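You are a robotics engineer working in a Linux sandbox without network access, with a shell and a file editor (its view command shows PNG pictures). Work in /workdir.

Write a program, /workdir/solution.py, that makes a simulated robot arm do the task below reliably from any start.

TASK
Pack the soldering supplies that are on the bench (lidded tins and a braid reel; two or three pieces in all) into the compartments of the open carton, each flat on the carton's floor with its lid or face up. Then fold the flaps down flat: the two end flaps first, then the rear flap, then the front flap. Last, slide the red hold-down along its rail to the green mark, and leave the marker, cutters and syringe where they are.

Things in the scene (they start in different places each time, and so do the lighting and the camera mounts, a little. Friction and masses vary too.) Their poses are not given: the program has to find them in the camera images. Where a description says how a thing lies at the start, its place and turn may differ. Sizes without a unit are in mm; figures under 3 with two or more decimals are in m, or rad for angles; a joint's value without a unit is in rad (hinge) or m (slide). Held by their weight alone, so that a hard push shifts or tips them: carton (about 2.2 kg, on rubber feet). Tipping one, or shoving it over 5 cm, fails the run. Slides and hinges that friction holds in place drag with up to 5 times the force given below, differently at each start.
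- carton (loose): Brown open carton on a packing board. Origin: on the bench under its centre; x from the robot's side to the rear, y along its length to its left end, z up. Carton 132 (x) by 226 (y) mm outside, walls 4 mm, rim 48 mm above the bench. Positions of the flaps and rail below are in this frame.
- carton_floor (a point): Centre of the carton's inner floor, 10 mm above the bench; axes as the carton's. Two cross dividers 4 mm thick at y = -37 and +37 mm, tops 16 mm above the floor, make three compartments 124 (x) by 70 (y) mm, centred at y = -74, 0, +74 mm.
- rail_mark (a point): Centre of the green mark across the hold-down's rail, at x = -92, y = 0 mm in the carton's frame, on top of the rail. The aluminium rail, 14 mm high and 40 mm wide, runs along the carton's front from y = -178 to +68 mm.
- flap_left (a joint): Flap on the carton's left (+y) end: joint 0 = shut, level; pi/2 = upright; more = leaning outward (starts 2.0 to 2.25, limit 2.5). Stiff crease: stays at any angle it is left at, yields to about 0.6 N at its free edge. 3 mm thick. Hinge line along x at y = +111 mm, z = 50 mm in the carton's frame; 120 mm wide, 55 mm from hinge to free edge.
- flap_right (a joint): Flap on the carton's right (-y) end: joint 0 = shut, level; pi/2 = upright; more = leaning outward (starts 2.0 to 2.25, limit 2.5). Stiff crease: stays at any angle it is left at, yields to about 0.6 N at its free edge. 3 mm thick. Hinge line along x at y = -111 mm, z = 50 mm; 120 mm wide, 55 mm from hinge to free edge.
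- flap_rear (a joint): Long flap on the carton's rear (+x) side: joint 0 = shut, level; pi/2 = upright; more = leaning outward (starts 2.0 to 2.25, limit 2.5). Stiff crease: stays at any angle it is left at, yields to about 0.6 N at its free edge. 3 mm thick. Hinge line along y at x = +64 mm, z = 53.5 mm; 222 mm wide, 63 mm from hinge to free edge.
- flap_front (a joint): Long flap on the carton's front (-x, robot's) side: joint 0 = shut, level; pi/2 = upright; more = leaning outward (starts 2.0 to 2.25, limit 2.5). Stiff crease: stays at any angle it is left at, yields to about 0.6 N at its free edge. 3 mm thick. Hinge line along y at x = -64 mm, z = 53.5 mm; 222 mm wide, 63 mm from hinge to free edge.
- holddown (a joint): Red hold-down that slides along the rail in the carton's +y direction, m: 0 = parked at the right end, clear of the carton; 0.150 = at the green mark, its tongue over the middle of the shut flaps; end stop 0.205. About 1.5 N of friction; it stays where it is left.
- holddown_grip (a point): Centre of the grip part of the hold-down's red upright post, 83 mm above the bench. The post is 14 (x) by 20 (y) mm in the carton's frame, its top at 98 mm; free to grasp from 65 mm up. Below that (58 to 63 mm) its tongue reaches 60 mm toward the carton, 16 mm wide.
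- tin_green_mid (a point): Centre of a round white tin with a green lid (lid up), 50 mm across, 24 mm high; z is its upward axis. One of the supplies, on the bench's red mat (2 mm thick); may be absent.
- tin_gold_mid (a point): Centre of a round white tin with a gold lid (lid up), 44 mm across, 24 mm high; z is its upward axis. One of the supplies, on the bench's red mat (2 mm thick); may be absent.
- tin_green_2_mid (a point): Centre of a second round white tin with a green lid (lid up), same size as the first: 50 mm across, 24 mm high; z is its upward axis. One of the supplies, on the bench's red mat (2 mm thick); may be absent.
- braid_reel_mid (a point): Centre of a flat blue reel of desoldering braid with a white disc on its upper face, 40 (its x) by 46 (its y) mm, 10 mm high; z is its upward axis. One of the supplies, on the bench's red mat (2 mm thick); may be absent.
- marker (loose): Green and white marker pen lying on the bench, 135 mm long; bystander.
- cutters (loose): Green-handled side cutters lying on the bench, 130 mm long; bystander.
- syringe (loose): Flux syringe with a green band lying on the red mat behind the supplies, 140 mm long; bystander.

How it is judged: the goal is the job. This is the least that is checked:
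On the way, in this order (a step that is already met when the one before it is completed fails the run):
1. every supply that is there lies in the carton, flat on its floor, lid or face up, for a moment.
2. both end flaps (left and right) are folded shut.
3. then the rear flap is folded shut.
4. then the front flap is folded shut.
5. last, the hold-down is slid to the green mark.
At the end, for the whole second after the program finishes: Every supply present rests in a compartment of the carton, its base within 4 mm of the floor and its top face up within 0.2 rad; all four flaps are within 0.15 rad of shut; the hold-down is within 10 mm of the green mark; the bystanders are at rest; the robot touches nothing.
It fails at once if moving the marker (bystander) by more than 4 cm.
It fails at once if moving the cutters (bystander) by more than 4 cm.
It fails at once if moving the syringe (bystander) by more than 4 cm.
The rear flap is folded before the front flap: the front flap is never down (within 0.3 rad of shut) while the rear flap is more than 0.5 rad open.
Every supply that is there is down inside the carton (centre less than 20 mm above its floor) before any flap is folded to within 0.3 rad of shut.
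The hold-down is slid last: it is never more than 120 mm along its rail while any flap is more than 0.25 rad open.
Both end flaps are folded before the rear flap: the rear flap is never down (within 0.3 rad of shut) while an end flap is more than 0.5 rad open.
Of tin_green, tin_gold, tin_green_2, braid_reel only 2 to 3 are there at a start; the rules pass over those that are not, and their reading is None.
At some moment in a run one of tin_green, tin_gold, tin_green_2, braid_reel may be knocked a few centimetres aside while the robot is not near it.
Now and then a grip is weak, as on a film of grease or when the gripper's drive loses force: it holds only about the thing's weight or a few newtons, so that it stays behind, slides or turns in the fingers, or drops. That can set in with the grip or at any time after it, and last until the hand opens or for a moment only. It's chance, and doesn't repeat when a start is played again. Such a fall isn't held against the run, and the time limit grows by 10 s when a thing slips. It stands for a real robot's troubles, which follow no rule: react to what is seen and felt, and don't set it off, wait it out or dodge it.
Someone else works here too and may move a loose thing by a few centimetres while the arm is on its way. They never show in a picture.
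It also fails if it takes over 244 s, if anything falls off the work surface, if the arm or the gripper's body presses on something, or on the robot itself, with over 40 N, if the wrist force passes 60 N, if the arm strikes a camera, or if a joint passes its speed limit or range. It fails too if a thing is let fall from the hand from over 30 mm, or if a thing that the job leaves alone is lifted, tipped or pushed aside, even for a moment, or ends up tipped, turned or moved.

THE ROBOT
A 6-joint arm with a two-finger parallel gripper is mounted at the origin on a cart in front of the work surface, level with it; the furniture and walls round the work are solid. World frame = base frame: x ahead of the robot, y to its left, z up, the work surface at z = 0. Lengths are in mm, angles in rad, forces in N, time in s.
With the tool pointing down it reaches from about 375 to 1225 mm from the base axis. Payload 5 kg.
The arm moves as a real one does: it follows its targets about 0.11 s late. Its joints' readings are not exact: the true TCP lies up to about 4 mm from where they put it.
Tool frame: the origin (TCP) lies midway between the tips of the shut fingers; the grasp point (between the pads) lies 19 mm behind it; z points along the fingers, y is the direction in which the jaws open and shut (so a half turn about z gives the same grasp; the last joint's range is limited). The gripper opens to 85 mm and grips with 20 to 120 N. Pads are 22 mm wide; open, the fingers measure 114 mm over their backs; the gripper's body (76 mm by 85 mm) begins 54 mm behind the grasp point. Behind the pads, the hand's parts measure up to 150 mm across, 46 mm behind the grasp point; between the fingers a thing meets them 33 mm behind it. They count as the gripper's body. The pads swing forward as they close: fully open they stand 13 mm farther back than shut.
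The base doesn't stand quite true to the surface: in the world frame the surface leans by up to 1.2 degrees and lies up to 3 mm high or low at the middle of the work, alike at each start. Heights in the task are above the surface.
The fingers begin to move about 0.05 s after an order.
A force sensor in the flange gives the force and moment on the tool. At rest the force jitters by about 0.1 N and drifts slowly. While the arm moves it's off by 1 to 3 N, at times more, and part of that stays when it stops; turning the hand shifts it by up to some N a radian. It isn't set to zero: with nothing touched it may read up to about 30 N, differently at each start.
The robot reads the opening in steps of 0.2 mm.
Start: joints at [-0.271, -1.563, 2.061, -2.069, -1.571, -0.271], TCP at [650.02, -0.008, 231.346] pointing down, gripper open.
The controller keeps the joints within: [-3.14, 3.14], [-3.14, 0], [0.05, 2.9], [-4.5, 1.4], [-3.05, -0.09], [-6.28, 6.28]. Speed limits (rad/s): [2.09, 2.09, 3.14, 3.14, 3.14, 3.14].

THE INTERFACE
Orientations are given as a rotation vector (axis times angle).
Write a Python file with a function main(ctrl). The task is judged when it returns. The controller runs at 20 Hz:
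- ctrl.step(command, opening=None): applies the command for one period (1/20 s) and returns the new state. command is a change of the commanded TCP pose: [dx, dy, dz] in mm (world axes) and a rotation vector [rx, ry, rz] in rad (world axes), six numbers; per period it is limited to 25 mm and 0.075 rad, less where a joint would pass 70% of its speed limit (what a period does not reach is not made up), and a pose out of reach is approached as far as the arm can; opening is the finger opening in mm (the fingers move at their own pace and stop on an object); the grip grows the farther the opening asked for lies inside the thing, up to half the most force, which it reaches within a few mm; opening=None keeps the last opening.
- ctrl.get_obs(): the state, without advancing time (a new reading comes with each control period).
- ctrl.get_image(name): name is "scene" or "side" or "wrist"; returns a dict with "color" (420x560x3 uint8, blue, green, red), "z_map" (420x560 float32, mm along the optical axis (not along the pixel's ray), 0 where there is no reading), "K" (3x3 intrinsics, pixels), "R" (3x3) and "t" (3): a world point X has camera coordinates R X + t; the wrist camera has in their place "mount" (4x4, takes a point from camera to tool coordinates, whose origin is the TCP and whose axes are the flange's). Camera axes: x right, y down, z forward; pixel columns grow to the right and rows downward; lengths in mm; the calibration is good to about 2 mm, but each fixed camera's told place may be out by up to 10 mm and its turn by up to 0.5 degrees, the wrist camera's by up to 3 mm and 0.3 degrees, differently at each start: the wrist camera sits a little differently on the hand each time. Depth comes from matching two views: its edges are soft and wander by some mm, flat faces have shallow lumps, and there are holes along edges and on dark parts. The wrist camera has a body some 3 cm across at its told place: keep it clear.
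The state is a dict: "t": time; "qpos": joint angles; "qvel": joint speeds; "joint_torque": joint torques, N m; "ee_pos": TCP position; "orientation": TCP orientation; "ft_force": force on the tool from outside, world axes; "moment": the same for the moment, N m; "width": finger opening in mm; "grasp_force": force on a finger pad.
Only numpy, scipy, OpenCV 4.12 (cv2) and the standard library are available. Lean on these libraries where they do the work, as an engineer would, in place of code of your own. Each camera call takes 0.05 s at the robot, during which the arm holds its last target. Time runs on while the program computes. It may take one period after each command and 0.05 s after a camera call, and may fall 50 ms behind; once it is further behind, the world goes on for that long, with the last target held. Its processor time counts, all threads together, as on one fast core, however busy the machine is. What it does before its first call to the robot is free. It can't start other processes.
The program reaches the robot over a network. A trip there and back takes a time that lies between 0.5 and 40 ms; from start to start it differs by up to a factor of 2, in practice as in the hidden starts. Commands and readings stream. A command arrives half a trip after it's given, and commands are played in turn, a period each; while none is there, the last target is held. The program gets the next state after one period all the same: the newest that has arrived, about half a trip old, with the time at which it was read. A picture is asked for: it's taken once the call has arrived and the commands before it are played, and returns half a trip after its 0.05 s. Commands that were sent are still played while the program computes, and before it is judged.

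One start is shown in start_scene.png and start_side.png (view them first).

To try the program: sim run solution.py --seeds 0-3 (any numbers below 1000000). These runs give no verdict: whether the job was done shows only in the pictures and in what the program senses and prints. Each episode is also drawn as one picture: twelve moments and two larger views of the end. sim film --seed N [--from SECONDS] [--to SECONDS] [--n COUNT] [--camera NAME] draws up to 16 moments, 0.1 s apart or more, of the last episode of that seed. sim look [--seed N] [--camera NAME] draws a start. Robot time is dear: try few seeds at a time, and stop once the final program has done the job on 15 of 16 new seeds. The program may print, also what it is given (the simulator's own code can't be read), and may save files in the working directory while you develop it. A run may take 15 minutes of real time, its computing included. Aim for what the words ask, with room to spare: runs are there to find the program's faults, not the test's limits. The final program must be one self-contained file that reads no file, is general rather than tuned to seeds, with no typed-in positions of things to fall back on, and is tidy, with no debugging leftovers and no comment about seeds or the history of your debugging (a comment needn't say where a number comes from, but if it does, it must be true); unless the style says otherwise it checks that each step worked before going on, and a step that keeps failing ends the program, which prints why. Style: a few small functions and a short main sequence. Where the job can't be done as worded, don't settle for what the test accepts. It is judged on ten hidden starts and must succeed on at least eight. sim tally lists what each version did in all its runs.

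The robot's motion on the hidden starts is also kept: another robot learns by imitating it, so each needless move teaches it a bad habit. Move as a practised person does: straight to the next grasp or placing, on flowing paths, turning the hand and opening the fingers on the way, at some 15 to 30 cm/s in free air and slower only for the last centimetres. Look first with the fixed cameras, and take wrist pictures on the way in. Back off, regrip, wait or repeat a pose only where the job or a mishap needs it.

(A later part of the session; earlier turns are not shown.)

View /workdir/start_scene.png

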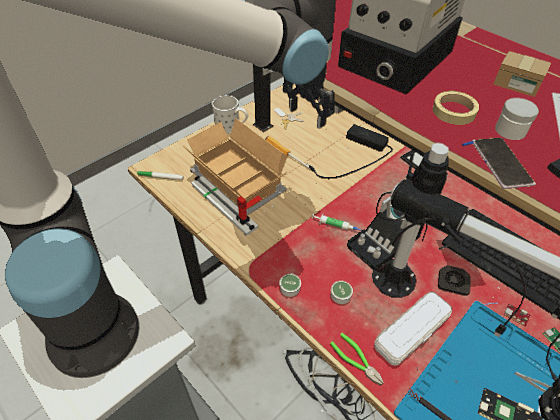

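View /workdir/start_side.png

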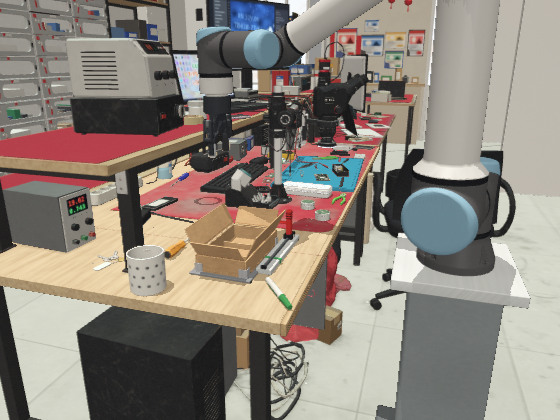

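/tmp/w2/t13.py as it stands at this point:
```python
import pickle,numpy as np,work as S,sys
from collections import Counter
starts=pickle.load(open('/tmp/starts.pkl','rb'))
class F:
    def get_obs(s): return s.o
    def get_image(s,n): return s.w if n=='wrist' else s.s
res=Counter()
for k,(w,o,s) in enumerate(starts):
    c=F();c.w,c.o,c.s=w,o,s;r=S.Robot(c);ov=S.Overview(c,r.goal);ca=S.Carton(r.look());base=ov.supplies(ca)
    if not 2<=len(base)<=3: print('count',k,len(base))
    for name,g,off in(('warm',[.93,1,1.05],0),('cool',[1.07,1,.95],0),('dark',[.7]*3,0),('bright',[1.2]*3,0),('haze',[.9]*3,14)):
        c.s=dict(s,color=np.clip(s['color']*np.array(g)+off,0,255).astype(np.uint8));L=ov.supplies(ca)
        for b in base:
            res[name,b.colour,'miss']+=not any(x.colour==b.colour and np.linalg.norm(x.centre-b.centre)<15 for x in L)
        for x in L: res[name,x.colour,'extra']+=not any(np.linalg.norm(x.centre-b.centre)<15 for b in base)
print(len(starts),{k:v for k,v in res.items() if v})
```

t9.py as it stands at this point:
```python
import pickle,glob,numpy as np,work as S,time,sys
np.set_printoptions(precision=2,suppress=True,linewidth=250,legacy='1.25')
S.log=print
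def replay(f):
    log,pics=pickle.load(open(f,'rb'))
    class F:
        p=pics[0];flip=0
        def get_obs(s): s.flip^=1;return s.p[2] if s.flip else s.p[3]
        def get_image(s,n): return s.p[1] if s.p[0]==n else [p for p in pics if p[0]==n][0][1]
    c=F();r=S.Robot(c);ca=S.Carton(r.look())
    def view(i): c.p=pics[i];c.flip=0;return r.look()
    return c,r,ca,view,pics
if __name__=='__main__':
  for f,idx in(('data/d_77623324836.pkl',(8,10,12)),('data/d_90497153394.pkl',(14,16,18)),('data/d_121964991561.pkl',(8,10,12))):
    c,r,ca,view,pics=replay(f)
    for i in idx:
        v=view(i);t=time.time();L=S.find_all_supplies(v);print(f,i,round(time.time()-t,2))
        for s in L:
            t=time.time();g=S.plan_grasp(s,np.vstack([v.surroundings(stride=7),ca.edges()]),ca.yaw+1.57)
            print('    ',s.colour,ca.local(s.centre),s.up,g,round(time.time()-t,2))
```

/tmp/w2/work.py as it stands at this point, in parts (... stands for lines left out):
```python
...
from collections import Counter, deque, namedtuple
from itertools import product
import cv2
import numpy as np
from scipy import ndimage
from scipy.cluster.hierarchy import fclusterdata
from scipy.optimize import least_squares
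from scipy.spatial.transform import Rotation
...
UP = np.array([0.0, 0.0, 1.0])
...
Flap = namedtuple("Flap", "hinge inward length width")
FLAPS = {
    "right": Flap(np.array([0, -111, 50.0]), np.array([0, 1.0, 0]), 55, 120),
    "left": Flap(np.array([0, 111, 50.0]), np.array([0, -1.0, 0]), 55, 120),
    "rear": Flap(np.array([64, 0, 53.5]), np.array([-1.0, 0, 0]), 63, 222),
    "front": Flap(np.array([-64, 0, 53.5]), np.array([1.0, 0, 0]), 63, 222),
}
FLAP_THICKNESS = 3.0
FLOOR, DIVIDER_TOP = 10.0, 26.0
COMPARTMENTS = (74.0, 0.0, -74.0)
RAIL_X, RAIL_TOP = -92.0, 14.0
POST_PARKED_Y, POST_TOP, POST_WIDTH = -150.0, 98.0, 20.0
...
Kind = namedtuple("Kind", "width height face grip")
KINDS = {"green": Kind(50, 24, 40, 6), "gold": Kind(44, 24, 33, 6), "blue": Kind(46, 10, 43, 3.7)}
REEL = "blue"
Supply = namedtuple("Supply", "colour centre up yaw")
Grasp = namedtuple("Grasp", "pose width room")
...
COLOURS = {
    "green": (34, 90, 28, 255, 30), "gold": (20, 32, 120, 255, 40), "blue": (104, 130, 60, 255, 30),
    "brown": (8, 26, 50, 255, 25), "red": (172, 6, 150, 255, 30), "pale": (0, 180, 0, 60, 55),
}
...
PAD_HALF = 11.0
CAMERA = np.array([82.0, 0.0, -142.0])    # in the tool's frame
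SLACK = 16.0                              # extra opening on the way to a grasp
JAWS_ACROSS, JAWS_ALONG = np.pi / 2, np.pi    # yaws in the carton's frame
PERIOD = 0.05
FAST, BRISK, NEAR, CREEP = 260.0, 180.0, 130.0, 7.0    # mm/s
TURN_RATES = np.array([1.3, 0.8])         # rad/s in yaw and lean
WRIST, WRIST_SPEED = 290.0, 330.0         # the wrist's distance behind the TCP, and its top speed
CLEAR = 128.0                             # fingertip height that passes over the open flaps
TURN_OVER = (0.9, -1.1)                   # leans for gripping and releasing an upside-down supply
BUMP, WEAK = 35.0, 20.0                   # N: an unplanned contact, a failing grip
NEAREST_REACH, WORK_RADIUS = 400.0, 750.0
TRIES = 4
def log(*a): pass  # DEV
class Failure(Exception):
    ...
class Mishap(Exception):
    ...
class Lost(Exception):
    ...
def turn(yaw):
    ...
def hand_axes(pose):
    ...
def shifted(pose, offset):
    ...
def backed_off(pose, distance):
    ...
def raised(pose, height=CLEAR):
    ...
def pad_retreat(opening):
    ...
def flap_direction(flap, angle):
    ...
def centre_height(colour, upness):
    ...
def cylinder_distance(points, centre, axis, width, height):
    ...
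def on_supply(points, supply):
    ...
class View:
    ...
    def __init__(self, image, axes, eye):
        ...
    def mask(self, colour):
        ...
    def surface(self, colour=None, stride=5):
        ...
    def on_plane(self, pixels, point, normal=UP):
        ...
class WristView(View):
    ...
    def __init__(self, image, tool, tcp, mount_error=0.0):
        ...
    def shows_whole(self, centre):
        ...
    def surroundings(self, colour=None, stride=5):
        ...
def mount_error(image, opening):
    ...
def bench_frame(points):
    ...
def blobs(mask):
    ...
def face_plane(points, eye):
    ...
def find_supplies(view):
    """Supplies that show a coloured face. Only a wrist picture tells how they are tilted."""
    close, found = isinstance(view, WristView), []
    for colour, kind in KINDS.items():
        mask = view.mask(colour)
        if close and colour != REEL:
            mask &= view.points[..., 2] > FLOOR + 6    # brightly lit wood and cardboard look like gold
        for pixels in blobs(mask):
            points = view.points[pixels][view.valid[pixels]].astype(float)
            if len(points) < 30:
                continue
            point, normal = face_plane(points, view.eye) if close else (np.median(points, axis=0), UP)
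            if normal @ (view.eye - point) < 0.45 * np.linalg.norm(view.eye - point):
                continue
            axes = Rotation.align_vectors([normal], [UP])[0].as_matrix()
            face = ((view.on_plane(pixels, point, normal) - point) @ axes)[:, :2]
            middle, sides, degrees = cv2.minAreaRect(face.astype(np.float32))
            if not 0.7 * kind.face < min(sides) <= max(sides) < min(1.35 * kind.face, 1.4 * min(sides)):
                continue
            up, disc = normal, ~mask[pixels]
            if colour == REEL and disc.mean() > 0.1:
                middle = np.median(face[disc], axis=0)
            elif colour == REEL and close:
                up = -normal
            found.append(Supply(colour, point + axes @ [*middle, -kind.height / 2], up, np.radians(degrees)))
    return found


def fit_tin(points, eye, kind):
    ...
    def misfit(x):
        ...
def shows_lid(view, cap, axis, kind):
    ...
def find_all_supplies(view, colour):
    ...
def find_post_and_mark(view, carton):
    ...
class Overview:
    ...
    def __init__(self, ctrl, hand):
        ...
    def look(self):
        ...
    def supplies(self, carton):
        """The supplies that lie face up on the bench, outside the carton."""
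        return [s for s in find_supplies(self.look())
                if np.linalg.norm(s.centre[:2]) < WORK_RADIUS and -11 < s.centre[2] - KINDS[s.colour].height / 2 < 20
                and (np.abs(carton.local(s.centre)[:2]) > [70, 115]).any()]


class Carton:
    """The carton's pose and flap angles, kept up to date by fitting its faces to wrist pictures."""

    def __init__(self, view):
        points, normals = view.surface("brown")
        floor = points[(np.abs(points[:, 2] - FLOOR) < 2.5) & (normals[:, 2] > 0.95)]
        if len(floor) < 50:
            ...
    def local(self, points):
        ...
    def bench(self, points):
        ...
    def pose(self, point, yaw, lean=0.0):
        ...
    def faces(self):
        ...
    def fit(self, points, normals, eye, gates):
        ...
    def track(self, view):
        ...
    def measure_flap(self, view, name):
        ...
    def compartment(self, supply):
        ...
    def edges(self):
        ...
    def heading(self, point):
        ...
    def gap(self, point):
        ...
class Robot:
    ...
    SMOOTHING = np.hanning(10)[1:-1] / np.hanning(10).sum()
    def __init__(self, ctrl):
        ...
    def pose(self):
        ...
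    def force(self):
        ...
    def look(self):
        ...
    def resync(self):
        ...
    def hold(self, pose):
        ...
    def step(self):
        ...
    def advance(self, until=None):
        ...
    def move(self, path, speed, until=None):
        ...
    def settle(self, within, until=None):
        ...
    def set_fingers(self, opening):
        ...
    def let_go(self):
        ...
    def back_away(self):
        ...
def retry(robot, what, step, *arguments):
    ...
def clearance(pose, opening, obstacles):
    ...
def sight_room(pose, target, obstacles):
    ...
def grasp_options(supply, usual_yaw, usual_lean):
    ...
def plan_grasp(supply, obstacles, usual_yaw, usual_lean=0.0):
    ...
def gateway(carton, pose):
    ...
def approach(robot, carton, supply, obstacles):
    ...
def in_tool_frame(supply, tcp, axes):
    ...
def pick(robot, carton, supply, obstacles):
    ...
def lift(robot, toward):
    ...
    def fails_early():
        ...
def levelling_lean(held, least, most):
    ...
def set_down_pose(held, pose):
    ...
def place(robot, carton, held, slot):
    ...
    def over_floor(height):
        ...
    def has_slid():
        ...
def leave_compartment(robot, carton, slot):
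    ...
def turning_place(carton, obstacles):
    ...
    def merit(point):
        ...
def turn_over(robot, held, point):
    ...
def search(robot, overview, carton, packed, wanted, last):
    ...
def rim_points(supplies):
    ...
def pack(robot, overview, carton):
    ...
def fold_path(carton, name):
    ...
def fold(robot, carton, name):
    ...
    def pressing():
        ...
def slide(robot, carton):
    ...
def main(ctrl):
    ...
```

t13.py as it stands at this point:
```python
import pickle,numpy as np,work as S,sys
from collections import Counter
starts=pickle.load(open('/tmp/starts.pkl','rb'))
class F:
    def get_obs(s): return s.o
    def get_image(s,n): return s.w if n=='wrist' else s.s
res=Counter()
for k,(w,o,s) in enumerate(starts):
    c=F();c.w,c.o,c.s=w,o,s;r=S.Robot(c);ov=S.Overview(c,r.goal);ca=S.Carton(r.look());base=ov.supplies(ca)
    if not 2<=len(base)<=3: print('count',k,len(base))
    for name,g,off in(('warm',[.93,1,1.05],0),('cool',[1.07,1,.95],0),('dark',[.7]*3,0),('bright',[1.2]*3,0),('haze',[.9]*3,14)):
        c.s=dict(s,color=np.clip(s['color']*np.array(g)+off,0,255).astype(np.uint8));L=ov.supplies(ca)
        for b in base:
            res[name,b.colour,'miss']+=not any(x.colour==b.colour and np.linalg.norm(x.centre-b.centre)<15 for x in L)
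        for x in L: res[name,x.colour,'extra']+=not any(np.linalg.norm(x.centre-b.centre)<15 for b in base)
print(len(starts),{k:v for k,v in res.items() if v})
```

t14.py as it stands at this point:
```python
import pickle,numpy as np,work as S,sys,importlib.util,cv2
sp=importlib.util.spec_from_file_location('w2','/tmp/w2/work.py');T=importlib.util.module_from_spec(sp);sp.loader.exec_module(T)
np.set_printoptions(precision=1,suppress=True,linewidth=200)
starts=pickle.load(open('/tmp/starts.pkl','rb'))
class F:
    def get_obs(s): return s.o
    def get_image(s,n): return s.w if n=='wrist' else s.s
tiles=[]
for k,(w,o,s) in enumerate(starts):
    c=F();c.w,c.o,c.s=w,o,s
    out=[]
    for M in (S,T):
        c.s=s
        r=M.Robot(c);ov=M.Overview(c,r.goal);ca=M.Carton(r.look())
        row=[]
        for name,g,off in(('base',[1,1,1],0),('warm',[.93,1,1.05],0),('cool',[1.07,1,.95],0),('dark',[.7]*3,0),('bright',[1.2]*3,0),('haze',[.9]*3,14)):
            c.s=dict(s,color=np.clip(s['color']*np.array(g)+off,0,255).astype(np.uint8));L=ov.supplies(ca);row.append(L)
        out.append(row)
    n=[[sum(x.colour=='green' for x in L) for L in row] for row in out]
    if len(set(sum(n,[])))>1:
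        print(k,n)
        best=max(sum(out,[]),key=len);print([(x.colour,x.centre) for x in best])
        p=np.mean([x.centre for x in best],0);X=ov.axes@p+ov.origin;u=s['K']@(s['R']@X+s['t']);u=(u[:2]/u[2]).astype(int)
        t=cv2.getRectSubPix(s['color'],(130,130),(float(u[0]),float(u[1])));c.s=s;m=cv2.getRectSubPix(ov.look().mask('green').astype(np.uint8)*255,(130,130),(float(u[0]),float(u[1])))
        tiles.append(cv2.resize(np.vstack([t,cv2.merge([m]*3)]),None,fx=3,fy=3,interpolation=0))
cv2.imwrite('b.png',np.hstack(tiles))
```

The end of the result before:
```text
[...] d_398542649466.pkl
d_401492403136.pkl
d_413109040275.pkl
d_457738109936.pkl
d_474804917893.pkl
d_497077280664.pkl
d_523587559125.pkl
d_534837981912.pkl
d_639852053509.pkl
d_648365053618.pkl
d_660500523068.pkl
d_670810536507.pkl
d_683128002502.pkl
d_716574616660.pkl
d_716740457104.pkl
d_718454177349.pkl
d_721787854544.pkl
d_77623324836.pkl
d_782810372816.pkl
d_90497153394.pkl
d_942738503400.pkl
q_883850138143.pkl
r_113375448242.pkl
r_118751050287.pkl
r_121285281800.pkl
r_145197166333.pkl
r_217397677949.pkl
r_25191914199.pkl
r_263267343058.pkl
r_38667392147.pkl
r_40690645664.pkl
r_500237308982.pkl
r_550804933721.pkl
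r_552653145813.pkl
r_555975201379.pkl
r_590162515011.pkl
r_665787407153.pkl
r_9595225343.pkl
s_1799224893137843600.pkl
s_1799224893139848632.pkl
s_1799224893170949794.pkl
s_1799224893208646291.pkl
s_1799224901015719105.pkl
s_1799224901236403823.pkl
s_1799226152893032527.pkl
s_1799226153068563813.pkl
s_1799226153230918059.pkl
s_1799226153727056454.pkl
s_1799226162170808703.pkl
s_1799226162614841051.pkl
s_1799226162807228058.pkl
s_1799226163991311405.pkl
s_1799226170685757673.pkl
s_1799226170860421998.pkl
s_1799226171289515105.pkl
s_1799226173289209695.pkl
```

```bash
cd /workdir && python - <<'E'
s=open('work.py').read()
a=s.index("        return [s for s in find_supplies(self.look())\n"); b=s.index("class Carton:")
s=s[:a]+'''        view, found = self.look(), []
        points = view.points[::2, ::2][view.valid[::2, ::2]]
        for supply in find_supplies(view):
            base = supply.centre[2] - KINDS[supply.colour].height / 2
            around = points[np.abs(np.linalg.norm(points[:, :2] - supply.centre[:2], axis=1) - 40) < 8, 2]
            log("cand", supply.colour, supply.centre, np.percentile(around, [25, 50]) - base)
            stands = -11 < base < 20 and abs(np.percentile(around, 30) - base) < 8
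            outside = (np.abs(carton.local(supply.centre)[:2]) > [70, 115]).any()
            if stands and outside and 300 < np.linalg.norm(supply.centre[:2]) < WORK_RADIUS:
                found.append(supply)
        return found


'''+s[b:]
open('work.py','w').write(s)
E
python t13.py; python t14.py; cat > t16.py <<'E'
import pickle,numpy as np,work as S
np.set_printoptions(precision=1,suppress=True,linewidth=200)
starts=pickle.load(open('/tmp/starts.pkl','rb'))
class F:
    def get_obs(s): return s.o
    def get_image(s,n): return s.w if n=='wrist' else s.s
R=[]
for k,(w,o,s) in enumerate(starts):
    c=F();c.w,c.o,c.s=w,o,s;r=S.Robot(c);ov=S.Overview(c,r.goal);ca=S.Carton(r.look());C=[]
    S.log=lambda *a:C.append(a[1:]);L=ov.supplies(ca)
    for col,cen,d in C:
        if any(x.centre is cen for x in L): R.append((col,*d))
        elif 300<np.hypot(*cen[:2])<750 and cen[2]<35: print('rej',k,col,cen,d)
for col in S.KINDS:
    a=np.array([r[1:] for r in R if r[0]==col]);print(col,len(a),a.min(0),a.max(0))
E
python t16.py
```

```text
count 1 1
count 3 1
count 5 1
count 6 1
count 7 1
count 8 1
count 11 1
count 12 1
count 13 1
count 14 1
count 19 1
count 20 1
count 25 1
count 27 0
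count 33 1
count 35 1
count 39 1
count 42 1
count 44 1
count 45 1
count 49 1
count 57 1
59 {('warm', 'green', 'miss'): 2, ('cool', 'gold', 'miss'): 1, ('haze', 'gold', 'miss'): 1, ('bright', 'blue', 'extra'): 1}
1 [[0, 0, 0, 0, 0, 0], [1, 1, 1, 1, 1, 1]]
[('green', array([ 459.9, -254. ,   10.8])), ('gold', array([ 479.8, -348.6,   12.8]))]
2 [[1, 1, 1, 1, 1, 1], [2, 2, 2, 2, 2, 2]]
[('green', array([ 466.1, -282.5,   11.3])), ('green', array([411.5, -90.8,  12.6])), ('blue', array([ 520.3, -198. ,    2.1]))]
4 [[2, 1, 2, 2, 2, 2], [2, 2, 2, 2, 2, 2]]
[('green', array([ 482.7, -326.6,   10. ])), ('green', array([ 410.2, -184.4,    6.9])), ('gold', array([ 426.1, -274.2,    9.8]))]
6 [[1, 1, 1, 1, 1, 1], [2, 2, 2, 2, 2, 2]]
[('green', array([ 389.9, -310.6,    8.9])), ('green', array([ 485. , -261.9,    8. ]))]
11 [[1, 1, 1, 1, 1, 1], [2, 2, 2, 2, 2, 2]]
[('green', array([ 414. , -228.2,   10.7])), ('green', array([ 534.9, -178.8,    8.6])), ('blue', array([ 490.9, -295.5,    3. ]))]
12 [[1, 1, 1, 1, 1, 1], [2, 2, 2, 2, 2, 2]]
[('green', array([ 503.8, -291.2,   13.7])), ('green', array([ 504.1, -170.2,    9.4])), ('blue', array([ 403. , -229. ,    2.1]))]
14 [[0, 0, 0, 0, 0, 0], [1, 1, 1, 1, 1, 1]]
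[('green', array([ 434.5, -222.4,   10.4])), ('gold', array([ 478.3, -375.2,   12.7])), ('blue', array([ 500.7, -272.7,    4.1]))]
18 [[1, 1, 1, 1, 1, 1], [2, 2, 2, 2, 2, 2]]
[('green', array([ 395. , -214.8,    8.8])), ('green', array([ 525.8, -311. ,    9.7])), ('gold', array([ 413.6, -105.9,   13.7]))]
20 [[0, 0, 0, 0, 0, 0], [1, 1, 1, 1, 1, 1]]
[('green', array([ 510.8, -262.3,    9.1])), ('gold', array([ 440. , -175.6,   13.1]))]
23 [[0, 0, 0, 0, 0, 0], [1, 1, 1, 1, 1, 1]]
[('green', array([ 414.1, -196.2,    9.8])), ('gold', array([ 468. , -327.7,    9.3])), ('blue', array([ 404.8, -281.2,    3.8]))]
25 [[1, 1, 1, 1, 1, 1], [2, 2, 2, 2, 2, 2]]
[('green', array([ 427.8, -204.5,   15.8])), ('green', array([ 462.4, -121. ,    8.2]))]
27 [[0, 0, 0, 0, 0, 0], [1, 1, 1, 1, 1, 1]]
[('green', array([ 498.6, -267.7,    7.8])), ('blue', array([ 377.6, -200.6,    3.3]))]
29 [[1, 1, 1, 1, 1, 1], [2, 2, 2, 2, 2, 2]]
[('green', array([ 412.8, -217.8,   10.2])), ('green', array([ 415.9, -138.6,   13.2])), ('blue', array([ 485.9, -361.6,   -0.8]))]
30 [[2, 2, 2, 2, 2, 2], [1, 0, 2, 0, 0, 0]]
[('green', array([ 391. , -278.2,   14.2])), ('green', array([ 487.9, -189.6,   13.3])), ('gold', array([ 426.3, -137.5,   13.4]))]
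32 [[1, 1, 1, 1, 1, 1], [2, 2, 2, 2, 2, 2]]
[('green', array([ 395. , -214.8,    8.8])), ('green', array([ 525.8, -311. ,    9.7])), ('gold', array([ 413.6, -105.9,   13.7]))]
35 [[0, 0, 0, 0, 0, 0], [1, 1, 1, 1, 1, 1]]
[('green', array([ 510.8, -262.3,    9.1])), ('gold', array([ 440. , -175.6,   13.1]))]
37 [[0, 0, 0, 0, 0, 0], [1, 1, 1, 1, 1, 1]]
[('green', array([ 414.1, -196.2,    9.8])), ('gold', array([ 468. , -327.7,    9.3])), ('blue', array([ 404.8, -281.2,    3.8]))]
39 [[1, 1, 1, 1, 1, 1], [2, 2, 2, 2, 2, 2]]
[('green', array([ 427.8, -204.5,   15.8])), ('green', array([ 462.4, -121. ,    8.2]))]
42 [[1, 1, 1, 1, 1, 1], [2, 2, 2, 2, 2, 2]]
[('green', array([ 427.8, -204.5,   15.8])), ('green', array([ 462.4, -121. ,    8.2]))]
44 [[0, 0, 0, 0, 0, 0], [1, 1, 1, 1, 1, 1]]
[('green', array([ 512.2, -284.6,   10.4])), ('gold', array([ 416.7, -144.1,   12.9]))]
46 [[0, 0, 0, 0, 0, 0], [1, 1, 1, 1, 1, 1]]
[('green', array([ 477.4, -317.9,   11.1])), ('gold', array([ 421.2, -143.7,   11.3])), ('blue', array([ 513. , -160.3,    2.7]))]
48 [[0, 0, 0, 0, 0, 0], [1, 1, 1, 1, 1, 1]]
[('green', array([ 426.1, -202.8,    8.8])), ('gold', array([579.3, -34.3,  14.2])), ('blue', array([414.3, -95.8,   4.4]))]
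53 [[1, 1, 1, 1, 1, 1], [2, 1, 2, 2, 1, 2]]
[('green', array([ 455.2, -246.7,    7.9])), ('green', array([ 443.9, -139.2,    9.6])), ('gold', array([ 477.4, -331.3,    9.7]))]
54 [[0, 0, 0, 0, 0, 0], [1, 1, 1, 1, 1, 1]]
[('green', array([ 464.5, -240.5,    9.4])), ('gold', array([628.5, -91.3,   8.8])), ('blue', array([ 471.5, -327.1,    1.4]))]
57 [[1, 0, 1, 1, 1, 1], [2, 2, 2, 2, 2, 2]]
[('green', array([ 453. , -262.2,   11.2])), ('green', array([481.5, -97.9,   8.5])), ('gold', array([ 413.8, -192.2,   13.9]))]
rej 1 green [ 457.  -253.6   11.1] [-743.1   -1.5]
rej 2 green [ 465.7 -282.7   11.6] [-743.1   -1.6]
rej 3 gold [ 480.1 -295.5   11. ] [-737.1   -0.5]
rej 3 blue [421.4 -28.1   3.6] [-745.7    0.4]
rej 5 blue [ 438.5 -223.5    2.7] [-743.1    2.1]
rej 6 green [ 483.1 -265.2    9. ] [-739.1    1.6]
rej 7 gold [ 512.  -209.6   14. ] [-741.    -1.3]
rej 7 blue [ 447.5 -288.5    2.4] [-742.9    2.2]
rej 8 blue [ 514.3 -282.4    2.8] [-725.5    0.7]
rej 11 green [ 412.  -230.3   11.1] [-749.9   -1.4]
rej 11 blue [ 490.9 -295.5    3. ] [-732.5    0.9]
rej 12 green [ 503.8 -291.2   13.7] [-742.1   -1.8]
rej 12 blue [ 403.  -229.     2.1] [-742.3    1. ]
rej 13 gold [ 423.5 -193.3   14. ] [-753.2   -1.5]
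rej 14 green [ 434.5 -222.4   10.5] [-745.6   -0.4]
rej 14 blue [ 500.7 -272.7    4.1] [-739.7   -0.1]
rej 17 gold [ 506.6 -218.7   11.3] [-743.5   -0.7]
rej 18 green [ 391.7 -218.2    9.6] [-744.7    2.2]
rej 19 gold [ 510.6 -278.6   11.3] [-728.1    0.9]
rej 20 green [ 510.8 -262.3    9.1] [-736.9    1.5]
rej 21 blue [ 484.1 -280.1    2.5] [-738.9   -0.6]
rej 23 green [ 414.  -196.2    9.9] [-746.4    1.4]
rej 24 blue [ 484.1 -280.1    2.5] [-738.9   -0.6]
rej 25 green [ 427.8 -204.5   15.8] [-757.5   -4.6]
rej 26 blue [ 456.3 -269.     4.2] [-738.2   -0.7]
rej 27 green [ 499.7 -271.7    8.5] [-732.2   -0.2]
rej 27 blue [ 377.6 -200.6    3.3] [-739.1    0.4]
rej 29 green [ 412.8 -217.9   10.3] [-744.8   -1.4]
rej 32 green [ 391.7 -218.2    9.6] [-744.7    2.2]
rej 33 gold [ 510.6 -278.6   11.3] [-728.1    0.9]
rej 35 green [ 510.8 -262.3    9.1] [-736.9    1.5]
rej 36 blue [ 484.1 -280.1    2.5] [-738.9   -0.6]
rej 37 green [ 414.  -196.2    9.9] [-746.4    1.4]
rej 39 green [ 427.8 -204.5   15.8] [-757.5   -4.6]
rej 42 green [ 427.8 -204.5   15.8] [-757.5   -4.6]
rej 43 gold [ 502.1 -238.9   12.7] [-739.2   -2.8]
rej 44 green [ 511.8 -286.5   10.8] [-735.6   -3.8]
rej 45 gold [ 476.6 -249.6    8.7] [-742.    1.]
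rej 46 green [ 475.4 -315.5   11.5] [-744.7   -2.2]
rej 48 green [ 426.  -202.8    8.9] [-739.4    2.8]
rej 49 gold [ 480.1 -295.7    9.1] [-739.3   -0.2]
rej 49 blue [421.6 -27.9   2.6] [-745.4    0.5]
rej 51 blue [ 474.8 -287.5    2.4] [-734.     1.1]
rej 53 green [ 452.7 -248.9    8.6] [-731.5    0.2]
rej 54 green [ 464.6 -240.4    9.4] [-738.2   -1.6]
rej 57 green [ 450.8 -263.1   11.6] [-738.5   -0.1]
rej 57 gold [ 414.9 -191.2   13.6] [-746.6   -1.8]
green 58 [-738.6   -1.7] [  6.  554.6]
gold 27 [-739.5   -1.8] [  4.1 542.4]
blue 18 [-728.6   -0.2] [  4. 544.]
```

```bash
cd /workdir && python - <<'E'
s=open('work.py').read()
def rep(a,b):
    global s
    assert s.count(a)==1,a
    s=s.replace(a,b)
rep('''        points = view.points[::2, ::2][view.valid[::2, ::2]]
''','''        points = view.points[view.valid & (np.abs(view.points[..., 2]) < 45)]
''')
rep("stands = -11 < base < 20 and abs(np.percentile(around, 30) - base) < 8","stands = -11 < base < 20 and len(around) > 0 and abs(np.median(around) - base) < 10")
rep('np.percentile(around, [25, 50]) - base)','np.percentile(np.r_[around, 0], [25, 50]) - base)')
open('work.py','w').write(s)
E
python t13.py; python t14.py; python t16.py
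```

```text
59 {('warm', 'green', 'miss'): 1}
4 [[2, 1, 2, 2, 2, 2], [2, 2, 2, 2, 2, 2]]
[('green', array([ 482.7, -326.6,   10. ])), ('green', array([ 410.2, -184.4,    6.9])), ('gold', array([ 426.1, -274.2,    9.8]))]
30 [[2, 2, 2, 2, 2, 2], [1, 0, 2, 0, 0, 0]]
[('green', array([ 391. , -278.2,   14.2])), ('green', array([ 487.9, -189.6,   13.3])), ('gold', array([ 426.3, -137.5,   13.4]))]
53 [[2, 2, 2, 2, 2, 2], [2, 1, 2, 2, 1, 2]]
[('green', array([ 452.7, -248.9,    8.6])), ('green', array([ 436.3, -140.9,    9.6])), ('gold', array([ 477.4, -331.3,    9.7]))]
green 81 [-5.3 -3.1] [4.4 6. ]
gold 37 [-4.  -1.6] [3.2 5.3]
blue 32 [-2.4  0.7] [3.6 5.3]
```

```bash
cd /workdir && cat > t17.py <<'E'
import pickle,glob,numpy as np,work as S,importlib.util,cv2
from t9 import replay
S.log=lambda *a:0
sp=importlib.util.spec_from_file_location('w2','/tmp/w2/work.py');T=importlib.util.module_from_spec(sp);sp.loader.exec_module(T)
n=0;D=[];tiles=[]
for f in sorted(glob.glob('data/[rd]_*.pkl')):
    try: c,r,ca,view,pics=replay(f)
    except Exception as e: print(f,e);continue
    for i,p in enumerate(pics):
        if p[0]!='wrist' or i<3: continue
        v=view(i);A=S.find_supplies(v)
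        w=T.WristView(p[1],v.tool,v.tcp,r.mount_error);B=T.find_supplies(w);n+=1
        bad=0
        for a in A:
            d=min([np.linalg.norm(a.centre-b.centre) for b in B if b.colour==a.colour],default=99)
            if d>12: print(f,i,'new only',a.colour,a.centre,a.up,v.tcp);bad=1
            else: D.append(d)
            if 1.5<d<=12: print(f,i,'shift',round(d,1),a.colour,a.centre,v.tcp);bad=1
        for b in B:
            if min([np.linalg.norm(a.centre-b.centre) for a in A if b.colour==a.colour],default=99)>12: print(f,i,'old only',b.colour,b.centre,v.tcp);bad=1
        if bad:
            m=np.zeros_like(p[1]['color']);m[v.mask('green')]=(0,255,0);m[w.mask('green')]=255;m[v.mask('gold')]=(0,160,255)
            tiles.append(cv2.resize(np.hstack([p[1]['color'],m]),None,fx=.5,fy=.5))
print(n,len(D),np.percentile(D,[50,90,99]))
tiles=tiles[::max(1,len(tiles)//15)][:15];tiles+=[0*tiles[0]]*(15-len(tiles))
cv2.imwrite('b.png',np.vstack([np.hstack(tiles[i:i+3]) for i in range(0,15,3)]))
E
python t17.py | cut -c1-200
```

View /workdir/b.png

```text
data/d_401492403136.pkl 12 shift 2.4 green [ 423.6  -202.87   12.71] [ 427.62 -202.43   75.52]
data/d_401492403136.pkl 28 shift 2.5 green [ 414.91 -216.61   13.57] [ 414.75 -217.49   79.74]
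data/d_457738109936.pkl pickle data was truncated
data/d_670810536507.pkl 12 new only green [568.41 156.84 117.33] [ 0.01 -0.01  1.  ] [569.66 156.66 109.74]
data/d_721787854544.pkl 12 shift 2.4 green [ 423.59 -202.89   12.71] [ 427.61 -202.44   75.54]
data/d_90497153394.pkl 12 shift 2.1 green [ 423.5  -203.28   12.7 ] [ 427.11 -202.01   75.64]
data/d_942738503400.pkl pickle data was truncated
data/r_118751050287.pkl 18 old only gold [596.31  83.37  40.29] [552.66  92.91  60.19]
data/r_118751050287.pkl 22 new only gold [538.63 170.75  24.38] [-0.02 -0.01  1.  ] [568.88 175.69  61.22]
data/r_121285281800.pkl 24 new only gold [570.85 224.39  43.51] [0.07 0.08 0.99] [506.82 125.08  60.89]
data/r_121285281800.pkl 24 new only gold [509.45 220.69  43.85] [0.01 0.03 1.  ] [506.82 125.08  60.89]
data/r_263267343058.pkl 32 old only gold [547.55 179.64  25.7 ] [580.71 229.97  63.18]
data/r_552653145813.pkl 23 shift 6.8 gold [595.85 -21.03  68.55] [557.04  12.81 126.89]
data/r_555975201379.pkl 28 new only gold [629.46  94.4   37.96] [ 0.01 -0.01  1.  ] [584.43  87.77  57.44]
data/r_555975201379.pkl 32 new only gold [603.41 255.65  41.58] [0.01 0.01 1.  ] [605.02 168.79  61.43]
data/r_665787407153.pkl 19 new only gold [586.79 135.65  22.19] [-0.    0.01  1.  ] [564.97  -3.44 135.3 ]
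809 863 [0.   0.35 0.88]
```

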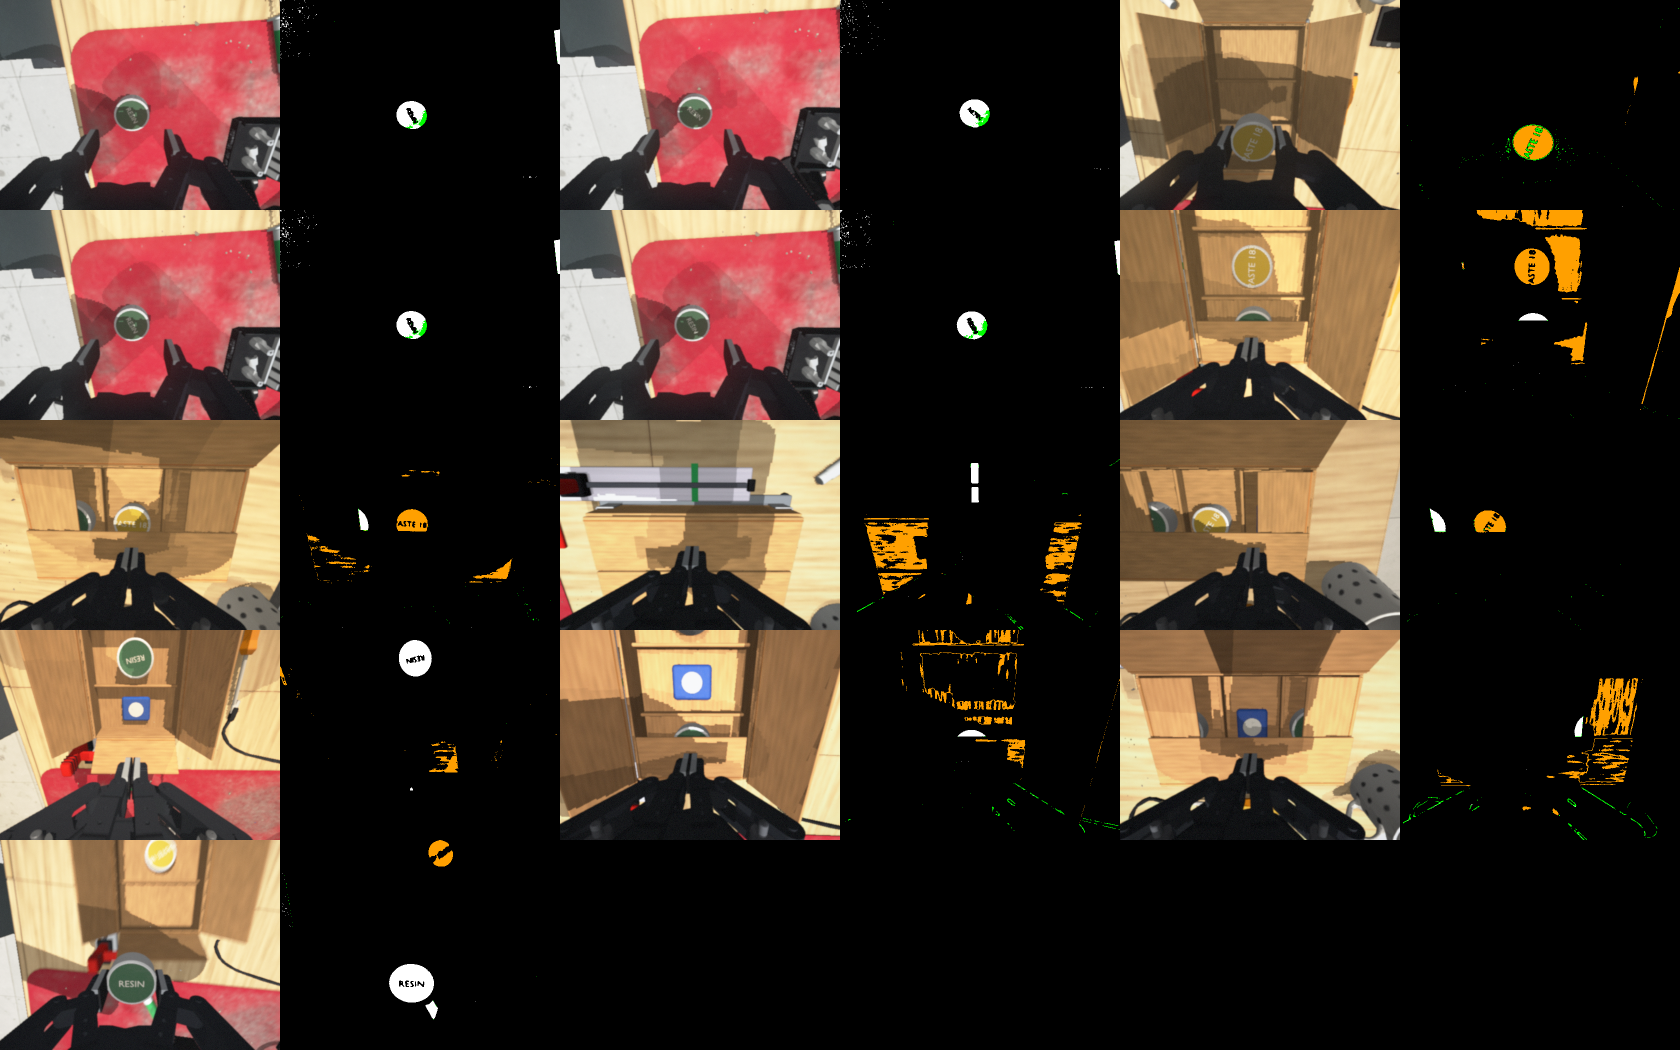

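```bash
cd /workdir && python - <<'E'
s=open('work.py').read()
def rep(a,b):
    global s
    assert s.count(a)==1,a
    s=s.replace(a,b)
rep('''            up, disc = normal, ~mask[pixels]
''','''            up, disc = normal, ~mask[pixels]
            log("fill", close, colour, 1 - disc.mean(), point)
''')
open('work.py','w').write(s)
E
cat > t18.py <<'E'
import pickle,glob,numpy as np,work as S
from t9 import replay
R=[]
for f in sorted(glob.glob('data/[rd]_*.pkl')):
    try: c,r,ca,view,pics=replay(f)
    except Exception as e: continue
    for i,p in enumerate(pics):
        if p[0]!='wrist' or i<3: continue
        v=view(i)
        S.log=lambda *a: R.append((a[1],a[2],round(a[3],2),a[4],f,i,v.tcp)) if a[0]=='fill' else 0
        S.find_supplies(v)
starts=pickle.load(open('/tmp/starts.pkl','rb'))
class F:
    def get_obs(s): return s.o
    def get_image(s,n): return s.w if n=='wrist' else s.s
for k,(w,o,s) in enumerate(starts):
    c=F();c.w,c.o,c.s=w,o,s;r=S.Robot(c);ov=S.Overview(c,r.goal);ca=S.Carton(r.look());C=[]
    S.log=lambda *a:C.append(a) if a[0]=='fill' else 0
    for x in ov.supplies(ca):
        a=min(C,key=lambda a:np.linalg.norm(a[4]-x.centre));R.append((a[1],a[2],round(a[3],2),a[4],k))
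for close in (True,False):
  for col in S.KINDS:
    L=sorted([r for r in R if r[:2]==(close,col)],key=lambda r:r[2]);print(close,col,len(L),np.percentile([r[2] for r in L],[5,50]))
    for r in L[:9 if close else 3]: print('   ',*r[2:])
E
python t18.py
```

```text
True green 443 [0.9  0.95]
    0.14 [568.43 156.94 129.34] data/d_670810536507.pkl 12 [569.66 156.66 109.74]
    0.87 [584.97 167.02  35.29] data/d_716574616660.pkl 26 [558.92  34.89 130.96]
    0.87 [ 423.83 -202.92   24.7 ] data/d_90497153394.pkl 12 [ 427.11 -202.01   75.64]
    0.87 [557.9  109.58  33.96] data/r_38667392147.pkl 22 [559.03 110.72  43.79]
    0.88 [ 423.93 -202.6    24.71] data/d_401492403136.pkl 12 [ 427.62 -202.43   75.52]
    0.88 [ 414.86 -216.64   25.67] data/d_401492403136.pkl 25 [ 414.88 -239.57  127.85]
    0.88 [ 525.11 -322.37   22.93] data/d_648365053618.pkl 18 [ 519.31 -313.4    52.92]
    0.88 [ 423.93 -202.61   24.71] data/d_721787854544.pkl 12 [ 427.61 -202.44   75.54]
    0.88 [ 421.31 -312.09   25.22] data/d_721787854544.pkl 35 [ 422.58 -308.88   79.82]
True gold 254 [0.77 0.85]
    0.39 [564.9  227.09  55.78] data/r_121285281800.pkl 24 [506.82 125.08  60.89]
    0.44 [596.9  -13.43  78.42] data/r_552653145813.pkl 23 [557.04  12.81 126.89]
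    0.45 [601.51 255.11  53.61] data/r_555975201379.pkl 32 [605.02 168.79  61.43]
    0.57 [631.53  97.98  49.99] data/r_555975201379.pkl 28 [584.43  87.77  57.44]
    0.63 [ 437.61 -175.16   26.37] data/d_670810536507.pkl 10 [ 436.97 -176.73   77.32]
    0.65 [ 413.38 -136.39   25.43] data/d_497077280664.pkl 15 [ 413.31 -138.36   80.14]
    0.65 [508.97 220.95  55.85] data/r_121285281800.pkl 24 [506.82 125.08  60.89]
    0.66 [ 437.51 -176.07   25.59] data/d_497077280664.pkl 6 [ 434.88 -167.97   76.95]
    0.69 [ 413.93 -136.69   26.62] data/d_497077280664.pkl 16 [ 413.51 -137.46   57.36]
True blue 173 [0.66 0.7 ]
    0.62 [ 434.58 -226.92   11.41] data/d_670810536507.pkl 10 [ 436.97 -176.73   77.32]
    0.63 [593.73 155.48  18.55] data/d_156092445751.pkl 20 [578.91  17.76 132.77]
    0.63 [592.17 150.26  18.58] data/d_716740457104.pkl 19 [579.86  18.84 131.42]
    0.64 [567.48 120.83  19.33] data/d_474804917893.pkl 17 [556.71 -16.08 130.11]
    0.65 [ 434.4  -223.83   10.67] data/d_670810536507.pkl 7 [ 435.19 -226.19  127.17]
    0.65 [ 455.48 -317.94   11.87] data/d_718454177349.pkl 17 [ 464.17 -255.93  112.23]
    0.65 [ 478.39 -326.58   10.45] data/r_552653145813.pkl 3 [651.1   -2.5  225.39]
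    0.65 [575.65 167.05  17.89] data/r_555975201379.pkl 32 [605.02 168.79  61.43]
    0.66 [ 455.19 -320.45   11.63] data/d_151920025207.pkl 12 [ 457.88 -316.82   85.48]
False green 81 [0.82 0.94]
    0.79 [ 521.95 -188.13   21.57] 50
    0.81 [ 459.79 -124.3    20.21] 25
    0.81 [ 459.79 -124.3    20.21] 39
False gold 37 [0.71 0.8 ]
    0.67 [ 477.33 -249.53   20.67] 45
    0.67 [435.88 -62.62  19.71] 58
    0.72 [ 637.16 -169.47   22.91] 50
False blue 32 [0.6  0.66]
    0.59 [ 516.81 -200.58    7.15] 2
    0.59 [ 498.74 -172.83    6.25] 15
    0.61 [ 407.44 -101.94    8.19] 10
```

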